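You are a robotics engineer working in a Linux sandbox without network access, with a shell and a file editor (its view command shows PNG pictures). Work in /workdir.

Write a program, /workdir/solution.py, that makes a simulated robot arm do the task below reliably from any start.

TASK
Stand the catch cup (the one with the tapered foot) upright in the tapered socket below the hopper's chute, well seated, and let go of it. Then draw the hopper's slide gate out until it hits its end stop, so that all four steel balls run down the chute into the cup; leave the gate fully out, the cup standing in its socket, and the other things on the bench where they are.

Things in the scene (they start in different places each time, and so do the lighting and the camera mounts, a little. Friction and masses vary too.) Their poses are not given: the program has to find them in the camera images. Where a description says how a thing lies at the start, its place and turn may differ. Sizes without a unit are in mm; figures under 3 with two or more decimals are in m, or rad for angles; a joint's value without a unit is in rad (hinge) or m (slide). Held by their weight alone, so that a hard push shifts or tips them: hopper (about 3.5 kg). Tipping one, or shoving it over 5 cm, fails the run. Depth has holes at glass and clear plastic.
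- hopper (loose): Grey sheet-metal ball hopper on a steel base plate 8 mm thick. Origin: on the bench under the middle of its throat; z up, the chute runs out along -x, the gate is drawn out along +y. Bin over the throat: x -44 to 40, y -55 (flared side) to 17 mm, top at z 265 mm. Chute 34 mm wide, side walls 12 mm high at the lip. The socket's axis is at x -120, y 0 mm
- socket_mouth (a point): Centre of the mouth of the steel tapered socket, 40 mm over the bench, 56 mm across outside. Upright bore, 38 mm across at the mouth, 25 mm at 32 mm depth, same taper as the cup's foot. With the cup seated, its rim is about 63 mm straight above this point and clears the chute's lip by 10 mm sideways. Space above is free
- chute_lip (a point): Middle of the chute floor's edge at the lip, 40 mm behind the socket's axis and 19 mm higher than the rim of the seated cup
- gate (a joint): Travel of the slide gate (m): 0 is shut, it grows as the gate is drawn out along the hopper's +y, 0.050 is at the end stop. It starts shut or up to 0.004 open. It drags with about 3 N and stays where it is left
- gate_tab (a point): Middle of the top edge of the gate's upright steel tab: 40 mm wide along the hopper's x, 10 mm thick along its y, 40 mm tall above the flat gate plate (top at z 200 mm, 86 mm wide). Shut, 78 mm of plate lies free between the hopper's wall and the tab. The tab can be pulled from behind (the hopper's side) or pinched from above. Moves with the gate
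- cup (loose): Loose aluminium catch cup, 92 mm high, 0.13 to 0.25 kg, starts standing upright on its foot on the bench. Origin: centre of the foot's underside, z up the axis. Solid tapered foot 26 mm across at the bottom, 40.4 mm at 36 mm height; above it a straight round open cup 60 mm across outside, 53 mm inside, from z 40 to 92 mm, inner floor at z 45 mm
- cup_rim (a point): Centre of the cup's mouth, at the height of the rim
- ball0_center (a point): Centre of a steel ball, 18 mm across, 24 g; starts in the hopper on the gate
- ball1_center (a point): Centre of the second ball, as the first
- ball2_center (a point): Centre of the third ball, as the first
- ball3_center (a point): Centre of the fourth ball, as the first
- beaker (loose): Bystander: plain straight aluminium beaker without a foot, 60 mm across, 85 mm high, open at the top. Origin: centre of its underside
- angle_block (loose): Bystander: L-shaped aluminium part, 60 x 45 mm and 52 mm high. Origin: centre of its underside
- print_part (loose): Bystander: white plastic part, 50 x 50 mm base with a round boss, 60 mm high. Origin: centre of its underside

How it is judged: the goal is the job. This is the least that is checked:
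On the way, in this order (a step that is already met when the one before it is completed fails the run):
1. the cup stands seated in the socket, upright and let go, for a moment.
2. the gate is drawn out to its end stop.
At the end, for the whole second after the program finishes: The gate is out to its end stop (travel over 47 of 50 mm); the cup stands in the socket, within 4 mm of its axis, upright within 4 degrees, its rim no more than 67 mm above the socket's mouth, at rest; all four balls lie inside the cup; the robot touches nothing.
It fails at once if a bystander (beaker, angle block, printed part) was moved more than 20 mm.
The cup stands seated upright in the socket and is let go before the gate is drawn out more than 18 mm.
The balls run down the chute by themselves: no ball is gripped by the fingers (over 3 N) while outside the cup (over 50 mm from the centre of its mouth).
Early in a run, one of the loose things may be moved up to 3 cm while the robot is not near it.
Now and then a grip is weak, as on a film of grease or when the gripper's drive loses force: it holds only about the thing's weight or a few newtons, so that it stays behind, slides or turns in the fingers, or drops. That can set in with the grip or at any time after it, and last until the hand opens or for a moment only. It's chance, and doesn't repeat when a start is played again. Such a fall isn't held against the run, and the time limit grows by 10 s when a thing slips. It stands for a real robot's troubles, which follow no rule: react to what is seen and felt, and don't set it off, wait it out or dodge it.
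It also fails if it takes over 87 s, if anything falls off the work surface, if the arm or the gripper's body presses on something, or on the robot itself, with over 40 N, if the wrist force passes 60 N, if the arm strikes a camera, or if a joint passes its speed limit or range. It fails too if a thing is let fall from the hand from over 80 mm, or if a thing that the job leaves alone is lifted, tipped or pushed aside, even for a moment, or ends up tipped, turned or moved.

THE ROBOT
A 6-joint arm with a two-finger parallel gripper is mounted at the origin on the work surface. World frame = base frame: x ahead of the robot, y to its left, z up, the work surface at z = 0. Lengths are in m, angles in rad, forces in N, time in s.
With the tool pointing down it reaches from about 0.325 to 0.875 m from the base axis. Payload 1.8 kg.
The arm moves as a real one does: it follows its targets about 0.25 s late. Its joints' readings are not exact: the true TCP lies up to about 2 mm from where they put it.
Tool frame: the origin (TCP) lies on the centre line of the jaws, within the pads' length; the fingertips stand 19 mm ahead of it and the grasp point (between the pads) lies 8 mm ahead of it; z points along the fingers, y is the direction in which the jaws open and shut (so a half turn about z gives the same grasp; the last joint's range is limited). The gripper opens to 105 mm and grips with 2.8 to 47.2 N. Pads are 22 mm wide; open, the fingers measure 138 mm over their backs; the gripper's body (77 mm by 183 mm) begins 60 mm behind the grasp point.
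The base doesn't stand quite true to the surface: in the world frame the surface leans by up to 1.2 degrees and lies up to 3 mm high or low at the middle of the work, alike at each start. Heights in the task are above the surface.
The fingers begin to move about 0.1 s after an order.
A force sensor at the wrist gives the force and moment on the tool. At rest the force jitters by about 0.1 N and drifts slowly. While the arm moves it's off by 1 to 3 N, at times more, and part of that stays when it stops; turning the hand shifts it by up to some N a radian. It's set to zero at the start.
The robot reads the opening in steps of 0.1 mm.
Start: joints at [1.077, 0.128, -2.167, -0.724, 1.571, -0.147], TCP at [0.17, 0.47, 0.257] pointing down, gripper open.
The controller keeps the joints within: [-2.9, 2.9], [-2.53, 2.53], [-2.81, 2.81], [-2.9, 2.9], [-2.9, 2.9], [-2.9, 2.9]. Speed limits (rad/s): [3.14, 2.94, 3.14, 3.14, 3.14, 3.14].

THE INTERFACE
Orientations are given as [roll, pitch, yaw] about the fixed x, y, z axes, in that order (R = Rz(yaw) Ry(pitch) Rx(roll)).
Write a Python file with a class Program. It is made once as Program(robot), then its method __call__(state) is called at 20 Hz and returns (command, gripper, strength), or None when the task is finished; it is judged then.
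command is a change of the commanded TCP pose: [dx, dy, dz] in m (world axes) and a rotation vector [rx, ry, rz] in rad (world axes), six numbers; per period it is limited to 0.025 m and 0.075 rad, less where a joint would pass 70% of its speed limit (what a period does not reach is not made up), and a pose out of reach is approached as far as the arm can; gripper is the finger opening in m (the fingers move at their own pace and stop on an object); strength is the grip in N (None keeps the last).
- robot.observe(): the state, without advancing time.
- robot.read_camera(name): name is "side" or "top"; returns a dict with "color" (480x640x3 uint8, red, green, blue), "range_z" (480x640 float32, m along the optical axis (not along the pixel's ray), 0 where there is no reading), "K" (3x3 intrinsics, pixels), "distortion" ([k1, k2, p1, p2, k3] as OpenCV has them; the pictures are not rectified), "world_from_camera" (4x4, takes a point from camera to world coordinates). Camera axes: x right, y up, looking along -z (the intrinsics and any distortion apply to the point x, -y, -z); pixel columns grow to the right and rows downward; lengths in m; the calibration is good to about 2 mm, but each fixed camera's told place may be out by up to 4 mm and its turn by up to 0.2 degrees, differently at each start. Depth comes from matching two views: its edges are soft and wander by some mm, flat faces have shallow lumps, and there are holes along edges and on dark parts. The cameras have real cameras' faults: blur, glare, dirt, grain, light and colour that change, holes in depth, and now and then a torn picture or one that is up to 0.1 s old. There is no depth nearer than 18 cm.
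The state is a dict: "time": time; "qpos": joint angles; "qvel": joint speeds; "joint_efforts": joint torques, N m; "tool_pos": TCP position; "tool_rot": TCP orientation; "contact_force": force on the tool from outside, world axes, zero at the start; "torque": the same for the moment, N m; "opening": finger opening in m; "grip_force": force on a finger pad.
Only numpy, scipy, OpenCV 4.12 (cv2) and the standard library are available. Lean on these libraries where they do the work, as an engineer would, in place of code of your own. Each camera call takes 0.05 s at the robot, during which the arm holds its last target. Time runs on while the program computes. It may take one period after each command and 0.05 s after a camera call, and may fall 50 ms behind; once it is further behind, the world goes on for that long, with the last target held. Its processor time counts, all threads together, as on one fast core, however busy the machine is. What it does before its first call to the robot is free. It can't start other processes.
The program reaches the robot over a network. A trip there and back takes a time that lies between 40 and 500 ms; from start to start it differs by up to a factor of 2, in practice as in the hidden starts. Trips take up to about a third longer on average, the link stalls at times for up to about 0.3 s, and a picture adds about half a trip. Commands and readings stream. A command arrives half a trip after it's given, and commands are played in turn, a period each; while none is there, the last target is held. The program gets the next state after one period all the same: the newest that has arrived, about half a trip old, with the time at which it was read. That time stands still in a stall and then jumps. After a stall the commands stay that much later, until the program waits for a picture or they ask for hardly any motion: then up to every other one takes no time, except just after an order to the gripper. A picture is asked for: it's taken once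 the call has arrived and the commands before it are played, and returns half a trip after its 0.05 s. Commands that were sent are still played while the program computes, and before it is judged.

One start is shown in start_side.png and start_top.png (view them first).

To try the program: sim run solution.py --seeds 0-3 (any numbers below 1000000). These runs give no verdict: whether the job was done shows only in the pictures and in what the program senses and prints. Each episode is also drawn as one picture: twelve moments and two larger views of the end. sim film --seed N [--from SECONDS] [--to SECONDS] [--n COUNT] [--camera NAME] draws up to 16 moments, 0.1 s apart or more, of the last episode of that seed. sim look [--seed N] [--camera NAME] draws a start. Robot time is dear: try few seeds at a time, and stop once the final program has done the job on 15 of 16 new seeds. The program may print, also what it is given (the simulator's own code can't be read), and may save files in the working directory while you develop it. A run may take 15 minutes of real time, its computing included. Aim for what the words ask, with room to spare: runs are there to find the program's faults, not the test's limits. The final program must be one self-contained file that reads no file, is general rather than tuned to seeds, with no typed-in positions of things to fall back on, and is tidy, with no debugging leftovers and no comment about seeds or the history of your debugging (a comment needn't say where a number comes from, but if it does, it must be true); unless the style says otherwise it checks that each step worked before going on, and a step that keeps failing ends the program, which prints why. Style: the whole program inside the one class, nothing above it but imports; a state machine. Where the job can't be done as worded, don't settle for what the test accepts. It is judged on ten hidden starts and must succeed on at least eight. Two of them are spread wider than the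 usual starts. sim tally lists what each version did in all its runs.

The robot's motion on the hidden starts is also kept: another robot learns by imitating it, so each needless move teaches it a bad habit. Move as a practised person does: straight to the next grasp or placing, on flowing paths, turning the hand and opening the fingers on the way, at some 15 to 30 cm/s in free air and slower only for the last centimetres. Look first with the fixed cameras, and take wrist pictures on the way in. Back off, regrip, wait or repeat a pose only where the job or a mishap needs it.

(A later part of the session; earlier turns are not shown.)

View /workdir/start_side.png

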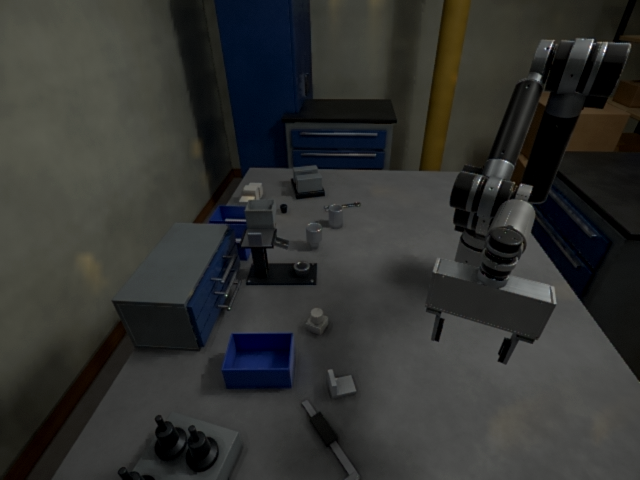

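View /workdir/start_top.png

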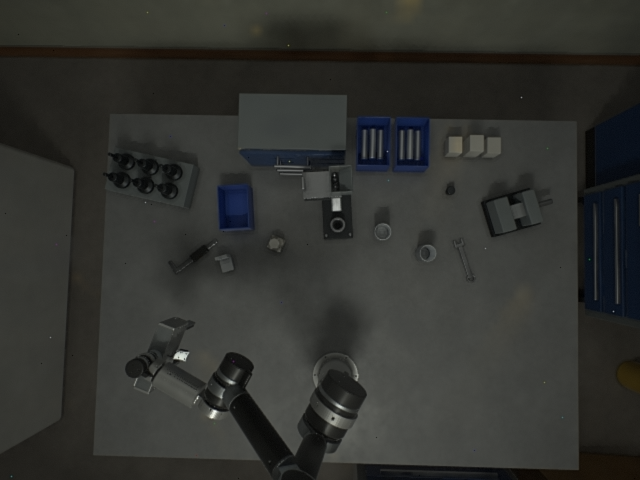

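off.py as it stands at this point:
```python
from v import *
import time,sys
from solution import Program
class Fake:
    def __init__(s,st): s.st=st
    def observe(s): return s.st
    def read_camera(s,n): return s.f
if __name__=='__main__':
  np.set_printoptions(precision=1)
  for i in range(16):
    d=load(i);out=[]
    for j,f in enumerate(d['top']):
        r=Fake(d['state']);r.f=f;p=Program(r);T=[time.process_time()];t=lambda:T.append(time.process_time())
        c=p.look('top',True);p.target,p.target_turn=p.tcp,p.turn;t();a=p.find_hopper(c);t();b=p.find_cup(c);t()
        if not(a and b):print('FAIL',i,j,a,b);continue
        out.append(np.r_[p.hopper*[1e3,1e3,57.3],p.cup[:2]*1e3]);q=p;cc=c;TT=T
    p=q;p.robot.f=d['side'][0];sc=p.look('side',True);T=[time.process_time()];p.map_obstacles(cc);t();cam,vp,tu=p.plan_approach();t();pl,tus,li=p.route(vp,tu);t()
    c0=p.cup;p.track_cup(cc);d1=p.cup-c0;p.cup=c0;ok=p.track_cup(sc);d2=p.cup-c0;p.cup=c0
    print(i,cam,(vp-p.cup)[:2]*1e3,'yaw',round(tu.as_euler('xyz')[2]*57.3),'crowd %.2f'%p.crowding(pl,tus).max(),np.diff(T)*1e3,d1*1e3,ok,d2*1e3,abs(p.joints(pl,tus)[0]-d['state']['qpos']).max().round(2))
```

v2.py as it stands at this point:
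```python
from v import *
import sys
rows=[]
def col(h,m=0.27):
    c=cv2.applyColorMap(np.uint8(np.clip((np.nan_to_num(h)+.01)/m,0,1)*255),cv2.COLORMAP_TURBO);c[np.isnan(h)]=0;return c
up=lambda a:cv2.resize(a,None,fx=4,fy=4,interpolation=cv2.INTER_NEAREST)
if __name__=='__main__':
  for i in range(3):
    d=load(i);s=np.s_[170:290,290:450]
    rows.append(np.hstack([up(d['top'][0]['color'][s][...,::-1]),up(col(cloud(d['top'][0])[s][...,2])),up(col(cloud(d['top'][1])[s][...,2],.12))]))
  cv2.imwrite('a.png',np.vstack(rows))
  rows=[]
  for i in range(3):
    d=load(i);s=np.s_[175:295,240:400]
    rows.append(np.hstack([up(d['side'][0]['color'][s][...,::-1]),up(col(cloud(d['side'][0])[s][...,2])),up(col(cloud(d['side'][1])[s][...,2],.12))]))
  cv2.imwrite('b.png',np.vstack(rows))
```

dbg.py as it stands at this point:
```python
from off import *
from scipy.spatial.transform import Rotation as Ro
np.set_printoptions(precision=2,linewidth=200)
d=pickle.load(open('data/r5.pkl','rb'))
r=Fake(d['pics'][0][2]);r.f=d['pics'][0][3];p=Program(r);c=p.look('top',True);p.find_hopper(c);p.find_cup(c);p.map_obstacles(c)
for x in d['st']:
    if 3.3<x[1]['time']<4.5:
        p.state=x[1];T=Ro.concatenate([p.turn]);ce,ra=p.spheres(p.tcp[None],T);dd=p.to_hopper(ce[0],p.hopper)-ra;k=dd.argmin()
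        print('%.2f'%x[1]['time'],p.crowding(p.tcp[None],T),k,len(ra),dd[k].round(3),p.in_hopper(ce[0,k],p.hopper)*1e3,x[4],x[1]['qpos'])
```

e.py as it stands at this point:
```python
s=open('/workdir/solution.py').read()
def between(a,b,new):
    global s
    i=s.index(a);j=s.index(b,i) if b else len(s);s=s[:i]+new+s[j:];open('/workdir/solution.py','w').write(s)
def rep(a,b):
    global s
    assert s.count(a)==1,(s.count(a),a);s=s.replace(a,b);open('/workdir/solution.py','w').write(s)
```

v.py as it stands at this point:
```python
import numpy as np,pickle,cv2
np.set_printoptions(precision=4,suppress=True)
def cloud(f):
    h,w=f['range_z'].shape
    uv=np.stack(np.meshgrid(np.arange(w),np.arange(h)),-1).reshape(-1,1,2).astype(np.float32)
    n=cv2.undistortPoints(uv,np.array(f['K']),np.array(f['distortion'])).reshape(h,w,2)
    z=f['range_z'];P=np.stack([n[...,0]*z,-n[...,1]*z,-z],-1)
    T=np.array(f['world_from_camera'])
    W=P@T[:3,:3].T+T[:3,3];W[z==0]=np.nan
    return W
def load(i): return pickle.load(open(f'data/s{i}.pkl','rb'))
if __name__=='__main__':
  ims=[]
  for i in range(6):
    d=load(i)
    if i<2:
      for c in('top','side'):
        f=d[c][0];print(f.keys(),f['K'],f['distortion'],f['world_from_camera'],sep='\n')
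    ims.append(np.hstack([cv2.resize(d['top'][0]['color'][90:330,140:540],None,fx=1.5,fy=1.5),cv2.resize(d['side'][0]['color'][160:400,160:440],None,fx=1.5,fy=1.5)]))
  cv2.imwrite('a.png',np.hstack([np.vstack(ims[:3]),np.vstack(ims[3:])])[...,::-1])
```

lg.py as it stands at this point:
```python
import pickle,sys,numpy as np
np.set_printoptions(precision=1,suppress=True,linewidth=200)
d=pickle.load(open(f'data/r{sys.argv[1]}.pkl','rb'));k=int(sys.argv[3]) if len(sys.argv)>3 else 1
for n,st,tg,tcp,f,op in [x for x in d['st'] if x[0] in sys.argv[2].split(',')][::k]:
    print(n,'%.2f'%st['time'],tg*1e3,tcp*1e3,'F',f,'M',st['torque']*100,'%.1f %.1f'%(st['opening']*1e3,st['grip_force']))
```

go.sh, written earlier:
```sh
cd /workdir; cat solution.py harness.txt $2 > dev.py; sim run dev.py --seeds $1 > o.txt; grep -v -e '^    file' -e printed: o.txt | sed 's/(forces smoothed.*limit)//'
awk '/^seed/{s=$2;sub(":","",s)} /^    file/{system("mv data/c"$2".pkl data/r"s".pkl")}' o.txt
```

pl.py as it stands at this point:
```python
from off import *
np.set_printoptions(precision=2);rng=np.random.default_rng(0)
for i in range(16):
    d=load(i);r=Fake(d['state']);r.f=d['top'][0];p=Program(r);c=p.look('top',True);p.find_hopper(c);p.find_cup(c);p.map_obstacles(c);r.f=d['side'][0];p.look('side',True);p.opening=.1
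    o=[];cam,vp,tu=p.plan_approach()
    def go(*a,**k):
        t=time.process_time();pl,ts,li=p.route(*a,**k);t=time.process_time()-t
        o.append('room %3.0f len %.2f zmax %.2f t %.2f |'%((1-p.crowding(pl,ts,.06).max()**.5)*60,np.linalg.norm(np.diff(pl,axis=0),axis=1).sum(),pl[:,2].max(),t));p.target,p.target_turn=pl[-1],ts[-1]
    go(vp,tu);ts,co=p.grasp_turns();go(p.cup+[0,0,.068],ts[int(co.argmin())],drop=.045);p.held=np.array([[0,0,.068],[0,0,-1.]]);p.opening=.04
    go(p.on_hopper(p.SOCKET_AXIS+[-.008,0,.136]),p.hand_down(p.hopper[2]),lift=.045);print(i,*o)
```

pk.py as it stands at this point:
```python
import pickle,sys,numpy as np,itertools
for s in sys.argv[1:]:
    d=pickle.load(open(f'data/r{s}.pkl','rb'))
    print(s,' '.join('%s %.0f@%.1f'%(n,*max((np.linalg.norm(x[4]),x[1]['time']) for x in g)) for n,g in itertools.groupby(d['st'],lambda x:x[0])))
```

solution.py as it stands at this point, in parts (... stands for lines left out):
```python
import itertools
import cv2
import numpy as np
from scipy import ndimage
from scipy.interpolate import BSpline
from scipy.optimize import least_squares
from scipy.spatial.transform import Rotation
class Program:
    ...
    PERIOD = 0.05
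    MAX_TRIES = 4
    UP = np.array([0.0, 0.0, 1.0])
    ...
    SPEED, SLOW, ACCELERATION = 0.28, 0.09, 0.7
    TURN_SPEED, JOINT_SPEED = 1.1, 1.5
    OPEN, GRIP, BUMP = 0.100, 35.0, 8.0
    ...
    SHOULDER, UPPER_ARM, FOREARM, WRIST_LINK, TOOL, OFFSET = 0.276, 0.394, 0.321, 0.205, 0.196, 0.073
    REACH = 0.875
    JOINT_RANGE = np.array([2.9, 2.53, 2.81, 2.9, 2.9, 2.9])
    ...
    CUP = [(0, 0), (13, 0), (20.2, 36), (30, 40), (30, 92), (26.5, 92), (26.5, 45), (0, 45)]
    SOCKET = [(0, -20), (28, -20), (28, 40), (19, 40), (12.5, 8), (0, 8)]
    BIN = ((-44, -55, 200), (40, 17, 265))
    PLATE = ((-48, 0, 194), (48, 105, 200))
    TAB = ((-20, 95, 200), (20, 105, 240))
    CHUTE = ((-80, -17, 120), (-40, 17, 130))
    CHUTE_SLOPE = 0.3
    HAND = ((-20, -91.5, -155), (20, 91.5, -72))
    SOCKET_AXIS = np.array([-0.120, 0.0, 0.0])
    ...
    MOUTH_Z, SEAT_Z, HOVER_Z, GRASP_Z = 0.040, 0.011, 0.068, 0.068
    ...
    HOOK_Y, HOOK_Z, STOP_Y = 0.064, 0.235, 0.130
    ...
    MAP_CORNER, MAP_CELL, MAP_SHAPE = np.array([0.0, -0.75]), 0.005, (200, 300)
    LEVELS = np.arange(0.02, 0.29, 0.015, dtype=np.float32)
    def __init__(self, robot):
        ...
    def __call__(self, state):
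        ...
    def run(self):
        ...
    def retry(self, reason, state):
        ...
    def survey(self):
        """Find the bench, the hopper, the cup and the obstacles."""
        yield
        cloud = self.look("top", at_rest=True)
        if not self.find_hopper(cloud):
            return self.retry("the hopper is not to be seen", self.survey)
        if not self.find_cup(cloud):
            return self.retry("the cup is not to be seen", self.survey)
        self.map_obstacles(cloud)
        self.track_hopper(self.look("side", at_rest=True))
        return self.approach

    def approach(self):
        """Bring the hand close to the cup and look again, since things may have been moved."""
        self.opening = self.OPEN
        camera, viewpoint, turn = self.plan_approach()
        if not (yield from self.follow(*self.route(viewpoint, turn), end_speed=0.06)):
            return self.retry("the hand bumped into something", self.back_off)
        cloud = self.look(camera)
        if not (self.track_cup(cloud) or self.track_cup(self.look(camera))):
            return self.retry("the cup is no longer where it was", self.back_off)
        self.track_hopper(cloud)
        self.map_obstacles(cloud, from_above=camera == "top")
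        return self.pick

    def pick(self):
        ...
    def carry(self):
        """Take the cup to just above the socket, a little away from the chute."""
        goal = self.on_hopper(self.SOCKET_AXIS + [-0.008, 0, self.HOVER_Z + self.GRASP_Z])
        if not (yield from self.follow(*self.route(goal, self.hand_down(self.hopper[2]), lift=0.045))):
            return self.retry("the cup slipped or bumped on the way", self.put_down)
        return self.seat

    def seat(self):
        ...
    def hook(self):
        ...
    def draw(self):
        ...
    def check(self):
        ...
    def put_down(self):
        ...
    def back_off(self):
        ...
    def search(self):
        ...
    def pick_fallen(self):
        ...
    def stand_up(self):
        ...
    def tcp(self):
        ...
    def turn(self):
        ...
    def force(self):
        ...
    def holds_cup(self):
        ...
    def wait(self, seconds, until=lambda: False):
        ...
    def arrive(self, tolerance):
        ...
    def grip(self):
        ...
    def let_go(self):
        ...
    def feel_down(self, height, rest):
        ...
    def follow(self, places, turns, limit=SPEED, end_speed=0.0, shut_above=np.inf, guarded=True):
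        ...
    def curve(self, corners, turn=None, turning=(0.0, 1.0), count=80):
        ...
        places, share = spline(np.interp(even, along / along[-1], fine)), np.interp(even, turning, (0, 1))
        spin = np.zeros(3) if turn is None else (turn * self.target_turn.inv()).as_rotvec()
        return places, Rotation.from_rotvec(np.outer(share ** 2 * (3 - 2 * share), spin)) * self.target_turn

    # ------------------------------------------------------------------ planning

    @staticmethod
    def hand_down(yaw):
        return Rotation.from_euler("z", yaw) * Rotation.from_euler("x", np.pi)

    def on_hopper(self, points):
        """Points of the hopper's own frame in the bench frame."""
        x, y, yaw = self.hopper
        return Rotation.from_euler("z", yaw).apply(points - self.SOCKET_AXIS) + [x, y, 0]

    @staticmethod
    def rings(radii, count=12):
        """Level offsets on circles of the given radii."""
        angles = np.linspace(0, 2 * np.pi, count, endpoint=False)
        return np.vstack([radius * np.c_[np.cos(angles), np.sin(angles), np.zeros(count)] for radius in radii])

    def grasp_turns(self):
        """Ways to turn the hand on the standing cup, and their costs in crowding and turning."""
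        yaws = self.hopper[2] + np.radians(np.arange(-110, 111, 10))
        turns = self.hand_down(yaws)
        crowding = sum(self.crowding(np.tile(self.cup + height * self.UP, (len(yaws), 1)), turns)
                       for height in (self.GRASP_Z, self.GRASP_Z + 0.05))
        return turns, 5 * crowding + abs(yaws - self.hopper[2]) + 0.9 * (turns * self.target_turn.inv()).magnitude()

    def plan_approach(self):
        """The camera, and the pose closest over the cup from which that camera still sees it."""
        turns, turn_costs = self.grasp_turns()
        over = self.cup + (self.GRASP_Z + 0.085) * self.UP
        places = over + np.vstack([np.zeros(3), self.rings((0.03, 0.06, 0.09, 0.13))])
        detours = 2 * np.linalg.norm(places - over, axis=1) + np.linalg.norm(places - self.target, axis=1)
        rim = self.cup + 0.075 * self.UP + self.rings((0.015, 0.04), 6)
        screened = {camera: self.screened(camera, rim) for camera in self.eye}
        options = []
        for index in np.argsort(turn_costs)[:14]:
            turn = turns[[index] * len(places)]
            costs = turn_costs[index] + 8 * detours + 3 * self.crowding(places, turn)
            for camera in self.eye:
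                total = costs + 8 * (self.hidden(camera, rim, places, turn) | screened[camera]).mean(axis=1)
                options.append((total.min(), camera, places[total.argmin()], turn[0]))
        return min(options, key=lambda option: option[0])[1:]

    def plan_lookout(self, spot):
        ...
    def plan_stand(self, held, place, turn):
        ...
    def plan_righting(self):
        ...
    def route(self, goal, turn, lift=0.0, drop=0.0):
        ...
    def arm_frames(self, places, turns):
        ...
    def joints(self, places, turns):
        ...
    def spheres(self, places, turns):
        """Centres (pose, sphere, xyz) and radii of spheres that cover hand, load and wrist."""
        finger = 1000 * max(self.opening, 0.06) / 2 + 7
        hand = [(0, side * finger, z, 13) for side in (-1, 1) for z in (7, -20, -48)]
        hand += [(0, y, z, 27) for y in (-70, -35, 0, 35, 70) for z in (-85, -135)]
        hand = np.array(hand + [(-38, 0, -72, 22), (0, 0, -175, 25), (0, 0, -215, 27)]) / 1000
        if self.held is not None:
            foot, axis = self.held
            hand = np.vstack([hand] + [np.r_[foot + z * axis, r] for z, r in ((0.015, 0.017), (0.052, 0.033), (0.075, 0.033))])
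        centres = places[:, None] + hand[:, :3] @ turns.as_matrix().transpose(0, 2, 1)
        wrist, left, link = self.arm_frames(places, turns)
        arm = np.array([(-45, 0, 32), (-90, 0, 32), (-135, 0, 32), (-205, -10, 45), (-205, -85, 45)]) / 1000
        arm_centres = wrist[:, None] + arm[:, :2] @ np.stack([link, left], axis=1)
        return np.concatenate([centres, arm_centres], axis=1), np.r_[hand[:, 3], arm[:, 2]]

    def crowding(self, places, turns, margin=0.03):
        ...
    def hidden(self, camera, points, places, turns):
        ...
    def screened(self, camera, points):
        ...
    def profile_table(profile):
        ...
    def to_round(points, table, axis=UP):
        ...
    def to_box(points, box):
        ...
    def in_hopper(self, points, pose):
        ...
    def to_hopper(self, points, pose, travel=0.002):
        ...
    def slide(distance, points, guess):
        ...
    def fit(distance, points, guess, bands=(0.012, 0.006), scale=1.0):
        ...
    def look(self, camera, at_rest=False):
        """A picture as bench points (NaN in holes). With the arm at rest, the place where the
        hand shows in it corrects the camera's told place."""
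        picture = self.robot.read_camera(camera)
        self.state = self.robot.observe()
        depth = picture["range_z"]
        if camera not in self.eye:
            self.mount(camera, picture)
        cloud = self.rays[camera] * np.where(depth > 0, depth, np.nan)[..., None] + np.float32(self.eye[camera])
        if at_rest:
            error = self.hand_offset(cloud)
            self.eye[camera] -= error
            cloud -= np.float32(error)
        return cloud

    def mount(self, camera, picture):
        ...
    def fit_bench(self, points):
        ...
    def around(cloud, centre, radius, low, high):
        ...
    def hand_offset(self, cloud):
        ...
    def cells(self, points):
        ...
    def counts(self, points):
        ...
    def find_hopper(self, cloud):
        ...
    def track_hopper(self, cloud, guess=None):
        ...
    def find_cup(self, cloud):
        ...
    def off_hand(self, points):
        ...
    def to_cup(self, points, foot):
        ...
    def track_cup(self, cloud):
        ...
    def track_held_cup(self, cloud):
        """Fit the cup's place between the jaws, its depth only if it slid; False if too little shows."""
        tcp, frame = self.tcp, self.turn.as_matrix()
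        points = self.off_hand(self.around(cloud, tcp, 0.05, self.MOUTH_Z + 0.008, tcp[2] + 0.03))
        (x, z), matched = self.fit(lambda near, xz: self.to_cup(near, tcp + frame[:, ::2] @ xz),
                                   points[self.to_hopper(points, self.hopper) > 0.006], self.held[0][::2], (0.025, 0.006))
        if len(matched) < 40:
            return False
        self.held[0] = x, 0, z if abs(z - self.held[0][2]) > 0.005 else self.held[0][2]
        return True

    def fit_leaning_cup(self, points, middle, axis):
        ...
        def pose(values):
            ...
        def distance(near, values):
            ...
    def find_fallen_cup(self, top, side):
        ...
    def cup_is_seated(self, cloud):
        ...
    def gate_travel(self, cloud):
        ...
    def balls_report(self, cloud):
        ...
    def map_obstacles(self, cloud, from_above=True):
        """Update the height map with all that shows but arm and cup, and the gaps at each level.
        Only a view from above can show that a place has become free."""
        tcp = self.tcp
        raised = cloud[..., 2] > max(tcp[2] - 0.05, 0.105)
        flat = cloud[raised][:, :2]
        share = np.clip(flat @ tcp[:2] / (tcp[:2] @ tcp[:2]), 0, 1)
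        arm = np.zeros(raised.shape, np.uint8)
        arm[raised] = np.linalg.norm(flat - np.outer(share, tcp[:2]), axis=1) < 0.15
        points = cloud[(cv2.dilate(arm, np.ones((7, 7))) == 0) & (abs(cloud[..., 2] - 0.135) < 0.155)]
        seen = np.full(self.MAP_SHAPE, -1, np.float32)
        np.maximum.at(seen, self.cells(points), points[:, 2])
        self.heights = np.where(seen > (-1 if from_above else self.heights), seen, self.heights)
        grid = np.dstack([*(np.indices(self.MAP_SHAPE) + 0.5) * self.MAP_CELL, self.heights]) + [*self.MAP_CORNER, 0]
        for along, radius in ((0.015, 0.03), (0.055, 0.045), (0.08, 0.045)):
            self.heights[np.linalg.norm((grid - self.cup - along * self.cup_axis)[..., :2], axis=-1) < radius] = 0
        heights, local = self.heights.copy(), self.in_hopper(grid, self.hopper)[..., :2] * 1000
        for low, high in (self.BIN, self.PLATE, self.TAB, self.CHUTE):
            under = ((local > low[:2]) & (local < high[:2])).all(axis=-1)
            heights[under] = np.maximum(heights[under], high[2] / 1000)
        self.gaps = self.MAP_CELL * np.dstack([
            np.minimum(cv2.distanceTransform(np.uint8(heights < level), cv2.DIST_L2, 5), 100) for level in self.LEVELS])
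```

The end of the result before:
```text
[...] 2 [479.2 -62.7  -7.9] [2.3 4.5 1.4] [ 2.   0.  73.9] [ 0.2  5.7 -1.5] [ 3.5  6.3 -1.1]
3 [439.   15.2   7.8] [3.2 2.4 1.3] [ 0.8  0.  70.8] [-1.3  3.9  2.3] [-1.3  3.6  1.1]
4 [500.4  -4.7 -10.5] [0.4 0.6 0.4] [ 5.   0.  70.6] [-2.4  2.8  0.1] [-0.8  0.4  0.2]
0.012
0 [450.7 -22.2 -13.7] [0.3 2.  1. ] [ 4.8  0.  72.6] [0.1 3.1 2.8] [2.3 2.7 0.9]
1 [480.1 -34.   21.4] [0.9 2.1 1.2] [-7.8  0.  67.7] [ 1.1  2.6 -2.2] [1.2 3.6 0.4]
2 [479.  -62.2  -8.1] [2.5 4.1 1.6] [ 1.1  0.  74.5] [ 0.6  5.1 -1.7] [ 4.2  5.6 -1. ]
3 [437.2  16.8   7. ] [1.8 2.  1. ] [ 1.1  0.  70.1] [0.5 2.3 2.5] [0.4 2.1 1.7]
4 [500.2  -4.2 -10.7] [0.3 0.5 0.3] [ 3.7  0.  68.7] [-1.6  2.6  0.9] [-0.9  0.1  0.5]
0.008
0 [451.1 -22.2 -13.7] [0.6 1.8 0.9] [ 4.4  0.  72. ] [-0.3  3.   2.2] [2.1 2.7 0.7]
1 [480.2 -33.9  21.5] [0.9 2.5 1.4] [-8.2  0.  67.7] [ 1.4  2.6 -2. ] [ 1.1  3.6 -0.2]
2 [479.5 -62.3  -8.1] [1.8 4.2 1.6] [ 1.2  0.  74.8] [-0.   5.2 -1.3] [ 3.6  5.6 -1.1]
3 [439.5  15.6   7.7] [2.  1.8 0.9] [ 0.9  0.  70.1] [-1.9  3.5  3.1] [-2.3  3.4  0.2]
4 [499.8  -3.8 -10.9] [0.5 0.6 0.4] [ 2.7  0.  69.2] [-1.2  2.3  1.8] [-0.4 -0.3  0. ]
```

```bash
cd /workdir; cat > dbg.py <<'E'
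from off import *
from v2 import col
np.set_printoptions(precision=1,linewidth=200);rows=[]
for i in(2,3):
    d=pickle.load(open(f'data/r{i}.pkl','rb'));r=Fake(d['pics'][0][2]);r.f=d['pics'][0][3];p=Program(r);p.look('top',True);ims=[]
    for n,cur,st,f in d['pics'][1:]:
        if n!='side' or cur not in('survey','pick','seat'):continue
        r.f=f;r.st=st;c=p.look('side',cur=='survey');p.hopper=d['hopper'];p.track_hopper(c);print(i,cur,p.hopper*[1e3,1e3,57.3])
        Q=p.in_hopper(p.around(c,p.hopper,.25,.018,.275),d['hopper'])+[.17,.1,0];Q=Q[(Q[:,1]>0)&(Q[:,0]>0)&(Q[:,0]<.25)&(Q[:,1]<.23)]
        im=np.zeros((1060,500,3),np.uint8);im[::40]=50;im[:,::40]=50
        im[(460-Q[:,1]*2000).astype(int),(Q[:,0]*2000).astype(int)]=255;im[(1040-Q[:,2]*2000).astype(int),(Q[:,1]*2000).astype(int)]=255;ims.append(im)
    rows.append(np.hstack(ims))
cv2.imwrite('a.png',np.hstack([rows[0][:,:1000],rows[1][:,:1000]]))
E
python3 dbg.py
```

View /workdir/a.png

```text
2 survey [476.1 -68.7  -9.5]
2 pick [481.6 -58.3  -8.1]
2 seat [480.2 -61.1  -6. ]
3 survey [442.   13.5   8.8]
3 pick [435.   18.8   5.9]
3 seat [436.2  17.1   6.7]
```

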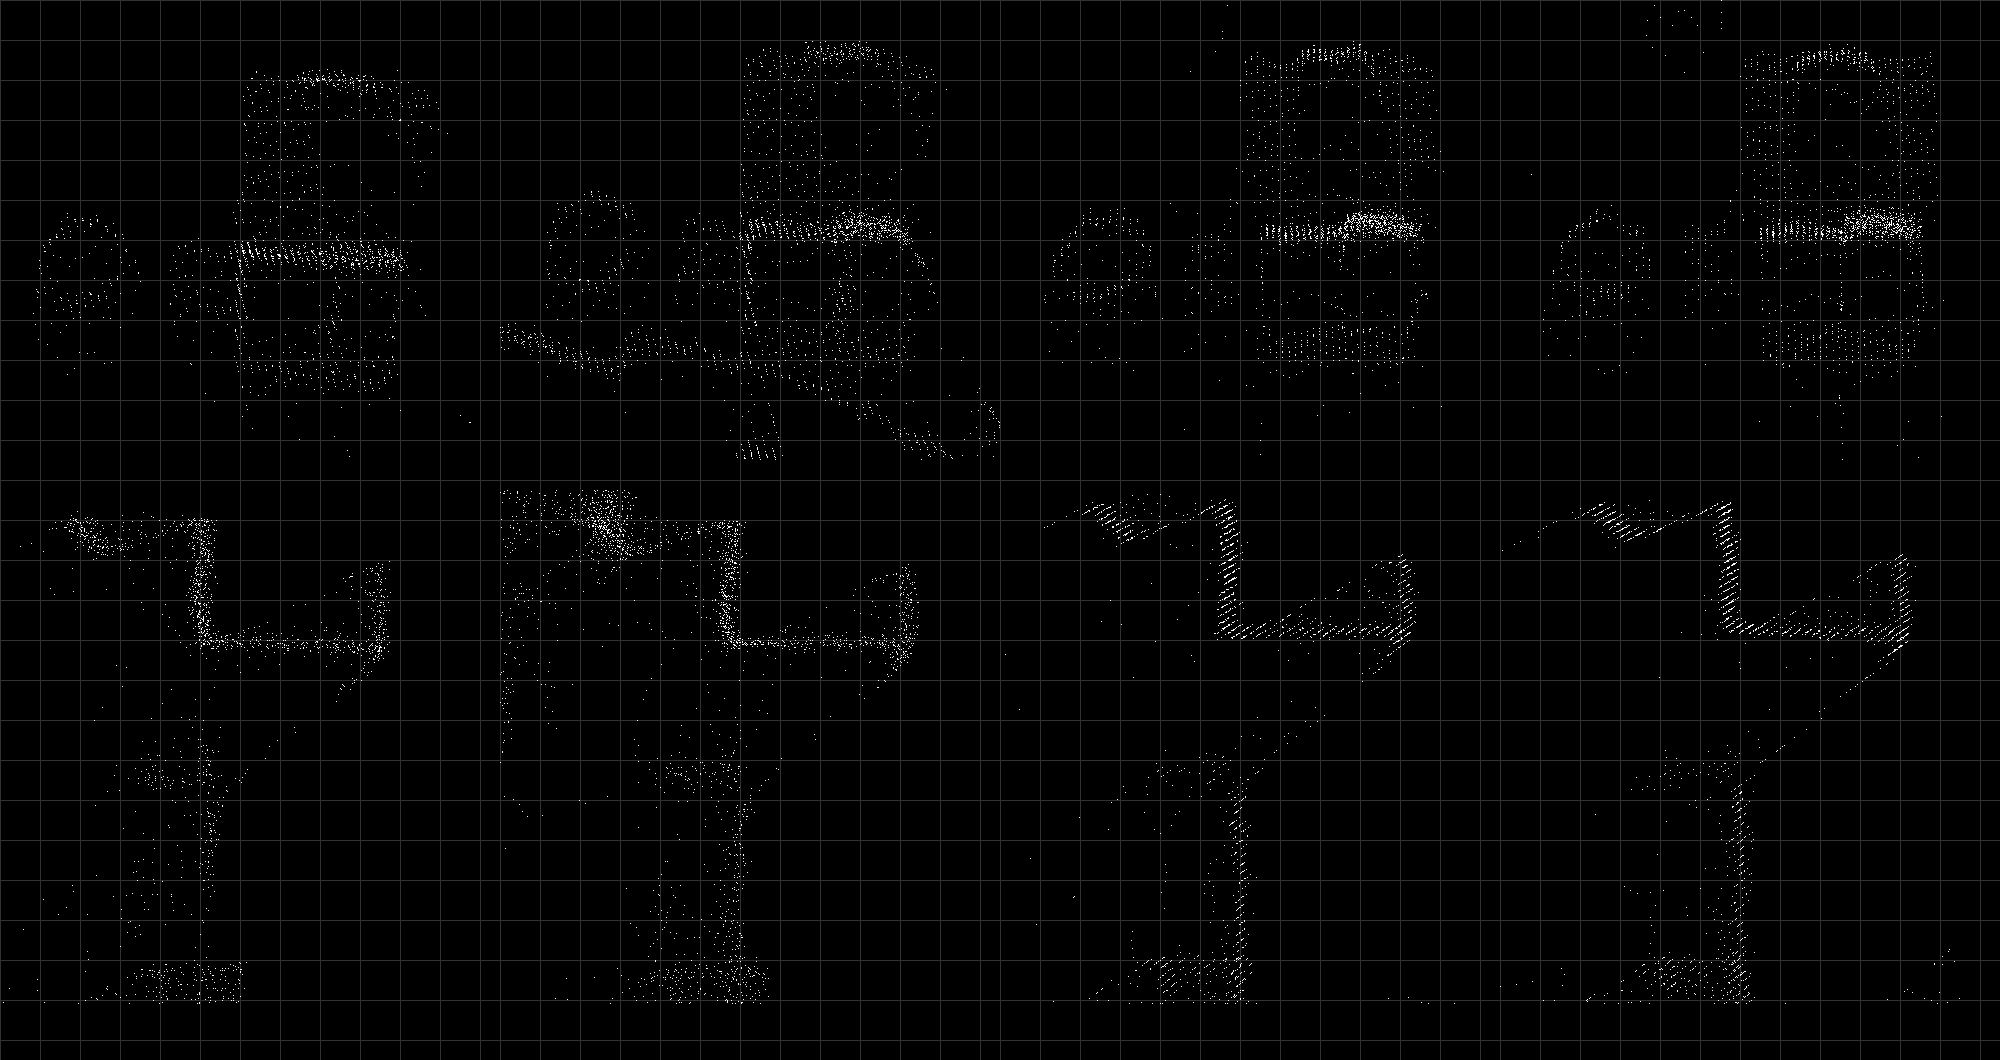

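```bash
cd /workdir; python3 - <<'E'
from e import *
between("    def grasp_turns","    def plan_approach",'''    def grasp_turns(self):
        """Ways to turn the hand on the standing cup, and their costs in crowding and turning.
        Leaning back about the jaws' axis keeps the wrist clear where the cup is near the hopper."""
        spins, leans = np.radians(list(itertools.product(range(-110, 111, 10), (0, 10, 20)))).T
        turns = self.hand_down(self.hopper[2] + spins, leans)
        crowding = sum(self.crowding(np.tile(self.cup + height * self.UP, (len(spins), 1)), turns)
                       for height in (self.GRASP_Z, self.GRASP_Z + 0.05))
        return turns, 5 * crowding + abs(spins) + 3 * leans + 0.9 * (turns * self.target_turn.inv()).magnitude()

''')
rep('''    def hand_down(yaw):
        return Rotation.from_euler("z", yaw) * Rotation.from_euler("x", np.pi)''','''    def hand_down(yaw, lean=0.0):
        return Rotation.from_euler("z", yaw) * Rotation.from_euler("x", np.pi) * Rotation.from_euler("y", lean)''')
between("        goal = self.on_hopper(self.SOCKET_AXIS + [-0.008","            return self.retry",'''        foot, axis = self.held
        turn = self.hand_down(self.hopper[2], -np.arctan2(-axis[0], -axis[2]))
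        goal = self.on_hopper(self.SOCKET_AXIS + [-0.008, 0, self.HOVER_Z]) - turn.apply(foot)
        if not (yield from self.follow(*self.route(goal, turn, lift=0.045))):
''')
rep('''            self.eye[camera] -= error
            cloud -= np.float32(error)
''','''            self.eye[camera][:2] -= error[:2]
            cloud[..., :2] -= np.float32(error[:2])
            if camera == "top":
                self.bench = (self.bench[0], self.bench[1] - error[2] * self.UP)
                self.target = self.target + error[2] * self.UP
''')
rep('''        for along, radius in ((0.015, 0.03), (0.055, 0.045), (0.08, 0.045)):
            self.heights[np.linalg.norm((grid - self.cup - along * self.cup_axis)[..., :2], axis=-1) < radius] = 0
''','''        blur = np.where(self.heights < 0.055, 0.025, 0.013)
        for along, radius in ((0.015, 0.017), (0.055, 0.03), (0.08, 0.03)):
            self.heights[np.linalg.norm((grid - self.cup - along * self.cup_axis)[..., :2], axis=-1) < radius + blur] = 0
''')
rep("self.opening = self.OPEN\n        camera,","self.opening = self.OPEN\n        camera,")
t=open('pl.py').read()
t=t.replace("p.held=np.array([[0,0,.068],[0,0,-1.]])","p.held=p.target_turn.inv().apply([[0,0,-.068],[0,0,1.]])").replace("p.hand_down(p.hopper[2]),lift=.045);print(i,*o)","p.hand_down(p.hopper[2],-np.arctan2(-p.held[1][0],-p.held[1][2])),lift=.045);print(i,*o,p.held[1],p.target_turn.apply(p.held[1]))")
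open('pl.py','w').write(t)
E
export OMP_NUM_THREADS=1 OPENBLAS_NUM_THREADS=1; python3 pl.py; bash go.sh 2,5,16-21 | grep -v -e drawn -e ' hand \['; python3 pk.py 2 5 16 17 18 19 20 21
```

```text
0 room  42 len 0.88 zmax 0.25 t 0.02 | room  53 len 0.09 zmax 0.15 t 0.00 | room  15 len 0.39 zmax 0.14 t 0.00 | [-0.  0. -1.] [-0.  0.  1.]
1 room  41 len 0.88 zmax 0.26 t 0.03 | room  60 len 0.12 zmax 0.15 t 0.00 | room  14 len 0.34 zmax 0.14 t 0.01 | [ 0.  0. -1.] [0. 0. 1.]
2 room  28 len 0.95 zmax 0.38 t 0.10 | room  31 len 0.09 zmax 0.15 t 0.00 | room  15 len 0.41 zmax 0.20 t 0.06 | [ 0.17  0.   -0.98] [-0. -0.  1.]
3 room  47 len 0.78 zmax 0.26 t 0.00 | room  60 len 0.09 zmax 0.15 t 0.00 | room  17 len 0.34 zmax 0.18 t 0.01 | [ 0.  0. -1.] [-0.  0.  1.]
4 room  50 len 0.81 zmax 0.25 t 0.00 | room  60 len 0.09 zmax 0.15 t 0.00 | room  16 len 0.34 zmax 0.18 t 0.01 | [ 0.  0. -1.] [-0. -0.  1.]
5 room  45 len 1.01 zmax 0.38 t 0.09 | room  28 len 0.09 zmax 0.15 t 0.00 | room  17 len 0.47 zmax 0.20 t 0.05 | [ 0.17  0.   -0.98] [0. 0. 1.]
6 room  47 len 0.77 zmax 0.25 t 0.00 | room  60 len 0.09 zmax 0.15 t 0.00 | room  16 len 0.25 zmax 0.14 t 0.00 | [ 0.  0. -1.] [0. 0. 1.]
7 room  42 len 0.73 zmax 0.25 t 0.01 | room  57 len 0.09 zmax 0.15 t 0.00 | room  17 len 0.27 zmax 0.18 t 0.01 | [ 0.  0. -1.] [0. 0. 1.]
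8 room  46 len 0.85 zmax 0.26 t 0.03 | room  60 len 0.12 zmax 0.15 t 0.00 | room  14 len 0.39 zmax 0.14 t 0.02 | [ 0.  0. -1.] [-0.  0.  1.]
9 room  43 len 0.95 zmax 0.26 t 0.01 | room  34 len 0.09 zmax 0.15 t 0.00 | room  14 len 0.42 zmax 0.14 t 0.00 | [-0.  0. -1.] [ 0. -0.  1.]
10 room  41 len 0.91 zmax 0.26 t 0.01 | room  60 len 0.12 zmax 0.15 t 0.00 | room  16 len 0.44 zmax 0.14 t 0.02 | [-0.  0. -1.] [ 0. -0.  1.]
11 room  44 len 0.89 zmax 0.25 t 0.01 | room  34 len 0.09 zmax 0.15 t 0.00 | room  14 len 0.62 zmax 0.20 t 0.03 | [ 0.  0. -1.] [0. 0. 1.]
12 room  50 len 0.93 zmax 0.25 t 0.03 | room  35 len 0.09 zmax 0.15 t 0.00 | room  16 len 0.53 zmax 0.14 t 0.00 | [ 0.  0. -1.] [0. 0. 1.]
13 room  49 len 0.83 zmax 0.25 t 0.00 | room  58 len 0.15 zmax 0.15 t 0.00 | room  16 len 0.45 zmax 0.20 t 0.03 | [-0.  0. -1.] [0. 0. 1.]
14 room  48 len 0.87 zmax 0.29 t 0.04 | room  60 len 0.09 zmax 0.15 t 0.00 | room  16 len 0.32 zmax 0.14 t 0.00 | [-0.  0. -1.] [0. 0. 1.]
15 room  54 len 0.72 zmax 0.25 t 0.02 | room  60 len 0.09 zmax 0.15 t 0.00 | room  18 len 0.33 zmax 0.18 t 0.01 | [-0.  0. -1.] [0. 0. 1.]
seed 2: ran (17.74 s, 0.47 s of it while the program computed)
  peaks : {'wrist_N': 6.86, 'joint_speed': 0.47}
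      survey hopper True [474.4 -61.2 -11.3]
      survey cup True [ 611.  -200.9    0. ]
      survey hopper True [475.6 -67.4 -10. ]
      trackcup top True [16.7 12.   0. ] hand at [-77.  -31.1 173.3]
      approach hopper True [474.7 -62.5 -11. ]
      pick hopper True [475.3 -67.6 -10.3]
      seat hopper True [477.5 -66.6 -10.2]
      seat held True [-13.9   0.   69.4]
      felt [-0.3 -0. ] z 83.6 (81.8) [-3.5 -1.7  1.9]
      seated True [-1.   2.7 -0.6] 243 278
      gate 47.9
      seated True [ 0.3  2.5 -2. ] 243 281
    The gate is out and the cup is seated; balls lie in it.
    survey@0.0 approach@0.6 pick@4.6 carry@6.5 seat@8.7 hook@10.9 draw@12.9 check@15.7
seed 5: ran (24.62 s, 0.62 s of it while the program computed)
  peaks : {'wrist_N': 6.55, 'joint_speed': 0.38}
      survey hopper True [436.6 -62.7  -3.3]
      survey cup True [ 670.9 -246.5    0. ]
      survey hopper True [435.3 -65.   -2.1]
      trackcup top True [-24.4  11.1   0. ] hand at [-76.6  -3.3 169.8]
      approach hopper True [434.5 -62.2  -3.5]
      pick hopper True [435.4 -65.4  -1.8]
    Trying again: the cup slipped or bumped on the way.
      search hopper True [435.  -61.5  -4.5]
      search cup True [ 645. -233.    0.]
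      trackcup top True [ 0.7 -1.   0. ] hand at [-15.3 -73.4 159.4]
      approach hopper True [434.2 -62.8  -3.5]
      pick hopper True [433.3 -64.7  -2.2]
      seat hopper True [439.7 -64.4  -2.5]
      seat held True [ 2.3  0.  75.1]
      felt [-2.1  0.6] z 87.8 (86.1) [-5.4  2.2  2.5]
      seated True [-1.8  3.4 -0.7] 222 266
      gate 49.8
      seated True [-1.6  4.5  0.5] 248 285
    The gate is out and the cup is seated; balls lie in it.
    survey@0.0 approach@0.5 pick@4.6 carry@6.6 put_down@7.3 back_off@7.7 search@9.8 approach@10.2 pick@11.4 carry@13.5 seat@15.8 hook@18.1 draw@19.9 check@22.7
seed 16: ran (17.6 s, 0.33 s of it while the program computed)
  peaks : {'wrist_N': 8.89, 'joint_speed': 0.39}
      survey hopper True [ 520.1 -117.6   -2. ]
      survey cup True [ 496.6 -228.2    0. ]
      survey hopper True [ 522.2 -126.2    1.2]
      trackcup side True [ -5.7 -14.9   0. ] hand at [ -2.3  35.1 159. ]
      approach hopper True [ 522.4 -124.4    0.5]
      pick hopper True [ 523.3 -124.3    0.5]
      seat hopper True [ 524.2 -123.7    0.3]
      seat held True [-0.   0.  75.1]
      felt [-2.5  2.6] z 88.0 (86.1) [-6.5  3.1  3.3]
      seated True [-1.1  2.9 -0.7] 250 279
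      gate 50.1
      seated True [1.1 4.8 0.3] 245 278
    The gate is out and the cup is seated; balls lie in it.
    survey@0.0 approach@0.5 pick@3.9 carry@6.4 seat@8.4 hook@10.8 draw@12.7 check@15.6
seed 17: ran (16.3 s, 0.33 s of it while the program computed)
  peaks : {'wrist_N': 7.28, 'joint_speed': 0.43}
      survey hopper True [529.4 -23.3  -0.9]
      survey cup True [ 516.9 -173.9    0. ]
      survey hopper True [527.3 -24.1  -0.9]
      trackcup side True [ 0.9 -1.9  0. ] hand at [-13.2  24.1 159.9]
      approach hopper True [527.7 -24.3  -1.2]
      pick hopper True [528.7 -26.1  -0.4]
      seat hopper True [531.7 -24.   -0.7]
      seat held True [ 1.9  0.  69.9]
      felt [-0.4 -0.2] z 82.6 (80.9) [-1.9 -2.1  1.1]
      seated True [-1.1  2.2 -1.4] 291 328
      gate 50.1
      seated True [ 2.   2.9 -0.3] 283 317
    The gate is out and the cup is seated; balls lie in it.
    survey@0.0 approach@0.5 pick@3.7 carry@5.5 seat@7.2 hook@9.7 draw@11.5 check@14.3
seed 18: ran (18.37 s, 0.37 s of it while the program computed)
  peaks : {'wrist_N': 6.97, 'joint_speed': 0.4}
      survey hopper True [438.8  27.1  -9.7]
      survey cup True [ 591.3 -203.     0. ]
      survey hopper True [436.5  21.2 -11.1]
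      trackcup top True [ 3.5 29.1  0. ] hand at [-100.7  -18.9  165.4]
      approach hopper True [435.6  28.1  -9.6]
      pick hopper True [436.1  21.1 -11.2]
      seat hopper True [440.3  19.4 -10.4]
      seat held True [ 4.3  0.  69.7]
      felt [0.1 0.5] z 82.6 (80.7) [1.8 4.2 2.1]
      seated True [ 0.5  2.6 -0.8] 287 328
      gate 49.7
      seated True [-0.9  3.  -0.5] 274 315
    The gate is out and the cup is seated; balls lie in it.
    survey@0.0 approach@0.5 pick@4.3 carry@6.6 seat@8.9 hook@11.5 draw@13.4 check@16.3
seed 19: ran (17.54 s, 0.34 s of it while the program computed)
  peaks : {'wrist_N': 7.76, 'joint_speed': 0.47}
      survey hopper True [494.7  87.7 -12.1]
      survey cup True [ 510.9 -178.1    0. ]
      survey hopper True [492.   87.  -11.4]
      trackcup side True [-4.1  0.7  0. ] hand at [ -4.   13.7 158.3]
      approach hopper True [491.5  86.8 -11.2]
      pick hopper True [491.4  85.2 -10.5]
      seat hopper True [494.6  86.  -11.5]
      seat held True [ 4.4  0.  69.7]
      felt [1.9 1. ] z 82.6 (80.7) [6.3 2.4 3.3]
      seated True [-0.2  2.7 -0.6] 323 352
      gate 50.1
      seated True [-0.6  2.  -0.7] 329 362
    The gate is out and the cup is seated; the arm hides the inside of the cup.
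    survey@0.0 approach@0.5 pick@3.8 carry@5.9 seat@8.0 hook@10.5 draw@12.4 check@15.6
seed 20: ran (18.25 s, 0.45 s of it while the program computed)
  peaks : {'wrist_N': 9.66, 'joint_speed': 0.36}
      survey hopper True [ 513.8 -105.6    4.4]
      survey cup True [ 624.9 -339.7    0. ]
      survey hopper True [ 517.  -112.8    6.8]
      trackcup top True [  0.2 -22.7   0. ] hand at [-62.4  11.5 168.2]
      approach hopper True [ 514.2 -105.1    5.1]
      pick hopper True [ 517.  -109.9    5.2]
      seat hopper True [ 517.5 -110.3    6.4]
      seat held True [-1.3  0.  70.6]
      felt [-1.4  1.8] z 83.6 (81.6) [-5.4  2.8  3.2]
      seated True [-0.5 -2.9  0.6] 242 273
      gate 49.5
      seated True [ 0.4 -0.9 -0.2] 247 284
    The gate is out and the cup is seated; balls lie in it.
    survey@0.0 approach@0.5 pick@4.7 carry@7.4 seat@9.1 hook@11.4 draw@13.3 check@16.2
seed 21: ran (18.52 s, 0.39 s of it while the program computed)
  peaks : {'wrist_N': 7.55, 'joint_speed': 0.35}
      survey hopper True [549.3  64.8 -12.4]
      survey cup True [ 314.5 -314.     0. ]
      survey hopper True [550.2  61.6 -10.8]
      trackcup side True [ 13.5 -25.7   0. ] hand at [  3.   37.1 159.1]
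      approach hopper True [550.2  60.7 -10.6]
      pick hopper True [549.4  60.5 -10. ]
      seat hopper True [554.1  59.7 -10.1]
      seat held True [ 9.3  0.  69.7]
      felt [0.  0.6] z 82.4 (80.6) [1.3 4.8 2.1]
      seated True [-1.1  3.4 -1. ] 338 373
      gate 48.0
      seated True [-1.   5.6 -0.3] 323 361
    The gate is out and the cup is seated; the arm hides the inside of the cup.
    survey@0.0 approach@0.5 pick@4.4 carry@7.0 seat@9.2 hook@11.5 draw@13.4 check@16.6
8 run
2 survey 0@0.0 approach 2@4.2 pick 7@6.5 carry 5@6.8 seat 5@10.9 hook 7@11.1 draw 8@15.3 check 2@15.8
5 survey 0@0.0 approach 3@3.2 pick 3@5.6 carry 4@6.7 put_down 4@7.4 back_off 5@8.8 search 3@10.0 approach 4@11.1 pick 5@11.9 carry 4@13.7 seat 4@17.8 hook 4@19.3 draw 8@22.5 check 3@22.8
16 survey 0@0.0 approach 4@2.8 pick 2@4.7 carry 6@6.6 seat 10@10.7 hook 10@10.8 draw 9@15.4 check 3@15.8
17 survey 0@0.0 approach 3@2.6 pick 2@4.9 carry 6@5.7 seat 4@8.4 hook 4@9.8 draw 8@14.1 check 2@14.5
18 survey 0@0.0 approach 3@2.9 pick 4@5.7 carry 6@7.4 seat 7@11.5 hook 7@11.6 draw 7@16.2 check 4@16.5
19 survey 0@0.0 approach 2@1.8 pick 5@5.8 carry 6@6.2 seat 6@10.4 hook 8@10.7 draw 8@15.3 check 2@15.6
20 survey 0@0.0 approach 2@1.2 pick 5@6.6 carry 8@7.6 seat 5@10.3 hook 5@12.3 draw 11@16.0 check 4@16.4
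21 survey 0@0.0 approach 3@4.1 pick 2@6.0 carry 6@7.2 seat 3@11.5 hook 4@11.5 draw 9@16.1 check 2@16.7
```

```bash
cd /workdir; python3 - <<'E'
from e import *
rep("> 0.005 else self.held","> 0.008 else self.held")
rep('''        self.track_hopper(self.look("side", at_rest=True))
''','''        from_above = self.hopper
        if self.track_hopper(self.look("side", at_rest=True)):
            # The side camera is the less exact across the bench, so it meets the top one half way.
            self.eye["side"][:2] += (from_above - self.hopper)[:2] / 2
''')
E
cat > balls.py <<'E'
from v import *
import sys
ims=[]
for s in sys.argv[1:]:
    d=pickle.load(open(f'data/r{s}.pkl','rb'));F=[x[3] for x in d['pics'] if x[0]=='top' and x[1]=='inspect'] or [d['pics'][-1][3]];f=F[0]
    w=d['bench'][0].apply([*d['hopper'][:2],.07])+d['bench'][1];c=np.linalg.inv(f['world_from_camera'])@[*w,1];u=f['K']@(c[:3]*[1,-1,-1]);u=u[:2]/u[2]
    a=np.mean([cv2.getRectSubPix(f['color'],(26,26),tuple(u)) for f in F],0);a=np.uint8(255*((a-a.min())/np.ptp(a))**.7)
    a=cv2.resize(a,(312,312),interpolation=cv2.INTER_CUBIC);cv2.putText(a,s,(2,20),0,.7,(0,255,255));ims.append(a)
while len(ims)%4:ims.append(ims[0]*0)
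cv2.imwrite('a.png',np.vstack([np.hstack(ims[k:k+4]) for k in range(0,len(ims),4)]))
E
python3 balls.py 0 1 3 2 5 16 17 18 20 19 21 4; python3 lg.py 5 carry,put_down | head -20
cat > drop.txt <<'E'

_Q=Program
class Program(_Q):
    n=0
    def __call__(s,st):
        r=super().__call__(st)
        if r is not None and (s.log['cur']=='carry' or s.n):
            if not s.n: s.k=12+int(abs(s.cup[0])*1e5)%30;print('drop at',s.k)
            s.n+=1
            if s.k<s.n<s.k+10: r=(r[0],.064,r[2])
        return r
E
bash go.sh 22-25 drop.txt | grep -v -e drawn -e ' hand \[' -e 'hopper True'; python3 pk.py 22 23 24 25
```

View /workdir/a.png

```text
carry 6.63 [ 646.5 -235.4   69.7] [ 647.2 -235.1   69.9] F [ 1.8 -0.5  2. ] M [ 0.9 -6.1 -5.8] 59.6 35.0
carry 6.68 [ 646.5 -235.4   73.2] [ 647.2 -235.2   69.9] F [ 1.6 -0.4  2.9] M [ 4.9 -1.3 -5.4] 59.6 35.0
carry 6.73 [ 646.5 -235.4   78.5] [ 647.2 -235.2   69.9] F [ 1.4 -0.4  3.6] M [ 5.2  0.5 -5. ] 59.6 35.0
carry 6.78 [ 646.5 -235.4   85.5] [ 647.2 -235.1   69.9] F [ 2.5 -1.5 -0.3] M [-11.  -46.8   7.4] 58.9 35.0
carry 6.83 [ 646.5 -235.4   94.2] [ 647.1 -235.2   69.6] F [ 2.3 -0.9  0. ] M [ -6.9 -11.4  -6.2] 58.4 10.5
carry 6.88 [ 646.5 -235.4  104.7] [ 647.1 -235.2   69.6] F [ 2.  -0.9  0.1] M [-8.4 -9.7 -5.4] 58.4 8.8
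carry 6.93 [ 646.4 -235.5  117. ] [ 647.1 -235.2   69.6] F [ 2.  -0.9  0.2] M [-7.7 -9.8 -5.7] 58.4 8.6
carry 6.98 [ 644.  -237.3  130.6] [ 646.9 -235.    69.7] F [ 2.2 -1.2 -1. ] M [-12.9 -13.6  -6.1] 58.4 8.6
carry 7.03 [ 639.1 -240.9  143.1] [ 645.9 -234.6   70.6] F [ 2.6 -1.  -2.3] M [-10.2 -13.7  -5.3] 58.4 8.6
carry 7.08 [ 633.1 -245.3  155. ] [ 645.5 -234.3   74.7] F [ 1.3 -1.3 -2.4] M [-10.5 -12.8  -5.4] 58.4 8.6
carry 7.13 [ 626.6 -250.2  166.4] [ 645.6 -234.1   81.9] F [ 1.2 -1.5 -1.5] M [-10.7 -14.5  -6.6] 58.4 8.6
carry 7.18 [ 619.7 -255.2  177.5] [ 645.9 -234.1   91.4] F [ 0.9 -0.5 -1. ] M [-11.6 -14.2  -6.1] 58.4 8.6
carry 7.23 [ 612.7 -260.5  188.4] [ 646.1 -233.9  102.3] F [ 2.3 -1.3 -0.9] M [-10.  -14.6  -6.3] 58.3 8.6
put_down 7.28 [ 646.2 -233.7  114.5] [ 646.2 -233.7  114.5] F [ 2.2 -0.9  0.4] M [ -8.1 -14.6  -6. ] 51.7 0.0
put_down 7.33 [ 646.2 -233.7  114.5] [ 645.9 -234.6  127.9] F [1.5 0.  0.3] M [ -0.9 -16.1  -5.6] 44.0 0.0
put_down 7.38 [ 646.2 -233.7  114.5] [ 644.3 -237.2  141.7] F [ 3.7 -1.4  0.5] M [ -5.3 -20.   -6. ] 41.4 0.0
put_down 7.43 [ 646.2 -233.7  114.5] [ 640.4 -240.8  154.4] F [ 2.7 -1.   0.9] M [ -4.5 -15.8  -4.6] 40.4 0.0
put_down 7.48 [ 646.2 -233.7  114.5] [ 636.1 -244.8  166.1] F [ 2.4 -1.2  0.9] M [-9.7 -7.1 -6.4] 40.2 0.0
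put_down 7.53 [ 646.2 -233.7  114.5] [ 634.  -247.7  174.8] F [ 1.  -1.7  3. ] M [-12.   -5.4  -5.7] 40.1 0.0
put_down 7.58 [ 646.2 -233.7  114.5] [ 633.3 -248.2  175.9] F [ 2.2 -1.6  2.1] M [ -8.5 -13.7  -5.9] 40.1 0.0
seed 22: stopped at 9.44 s: the force at the wrist passed 60 N (9.44 s, 0.34 s of it while the program computed)
  peaks : {'wrist_N': 61.21, 'joint_speed': 0.28}
      survey cup True [ 648.3 -261.1    0. ]
      trackcup top True [0.6 0.2 0. ] hand at [-100.8   18.4  159. ]
    drop at 38
      seat held True [14.7  0.  69.8]
      felt [0. 0.] z 132.9 (80.7) [-4.2  3.5 30.2]
    Trying again: the foot did not enter the socket.
seed 23: stopped at 15.20 s: the force at the wrist passed 60 N (15.2 s, 0.52 s of it while the program computed)
  peaks : {'wrist_N': 75.25, 'joint_speed': 0.47}
      survey cup True [ 449.2 -193.3    0. ]
      trackcup side True [ 13.1 -19.8   0. ] hand at [-22.3  41.2 159. ]
    drop at 39
      seat held True [-1.4  0.  70. ]
      felt [0. 0.] z 123.3 (81.0) [-0.4  0.2  0.3]
      seated False [ 4.8  6.4 -1.7] 35 45
      seated False [ 7.1 -3.1 -2.7] 37 44
      seated False [6.3 1.9 3. ] 41 45
    Trying again: the cup is not seated.
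      search cup True [756.  188.6  11.2]
      trackcup side True [ 2.2 33.5  0. ] hand at [-133.7   26.7  158.4]
seed 24: stopped at 16.18 s: the force at the wrist passed 60 N (16.18 s, 0.63 s of it while the program computed)
  peaks : {'wrist_N': 63.11, 'joint_speed': 0.29}
      survey cup True [ 533.4 -312.1    0. ]
      trackcup side True [ -9.6 -30.2   0. ] hand at [  2.5  47.3 158.6]
    drop at 38
      seat held True [ 10.9   0.  109.8]
      felt [0. 0.] z 140.5 (120.7) [-0.  -0.1 -0.8]
      seated False [0. 0. 0.] 0 0
      seated False [0. 0. 0.] 0 0
      seated False [0. 0. 0.] 0 0
    Trying again: the cup is not seated.
      search cup True [755.8 194.4  17.5]
      trackcup side True [ -2.3 -12.2   0. ] hand at [-124.7   85.6  157.7]
      approach hopper False 
seed 25: stopped at 10.55 s: the force at the wrist passed 60 N (10.55 s, 0.39 s of it while the program computed)
  peaks : {'wrist_N': 60.16, 'joint_speed': 0.4}
      survey cup True [ 484.2 -232.1    0. ]
      trackcup side True [-3.4  3.1  0. ] hand at [ -4.1  13.5 158.7]
    drop at 32
      seat held True [-18.9   0.   85.9]
      felt [0. 0.] z 134.9 (97.0) [-0.6  5.7 21.3]
    Trying again: the foot did not enter the socket.
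      seat held True [-22.4   0.   85.9]
      felt [-1.4 -2.1] z 130.3 (97.0) [0.5 3.5 9.6]
4 run
Traceback (most recent call last):
  File "/workdir/pk.py", line 3, in <module>
    d=pickle.load(open(f'data/r{s}.pkl','rb'))
                  ~~~~^^^^^^^^^^^^^^^^^^^^^^^
FileNotFoundError: [Errno 2] No such file or directory: 'data/r22.pkl'
```

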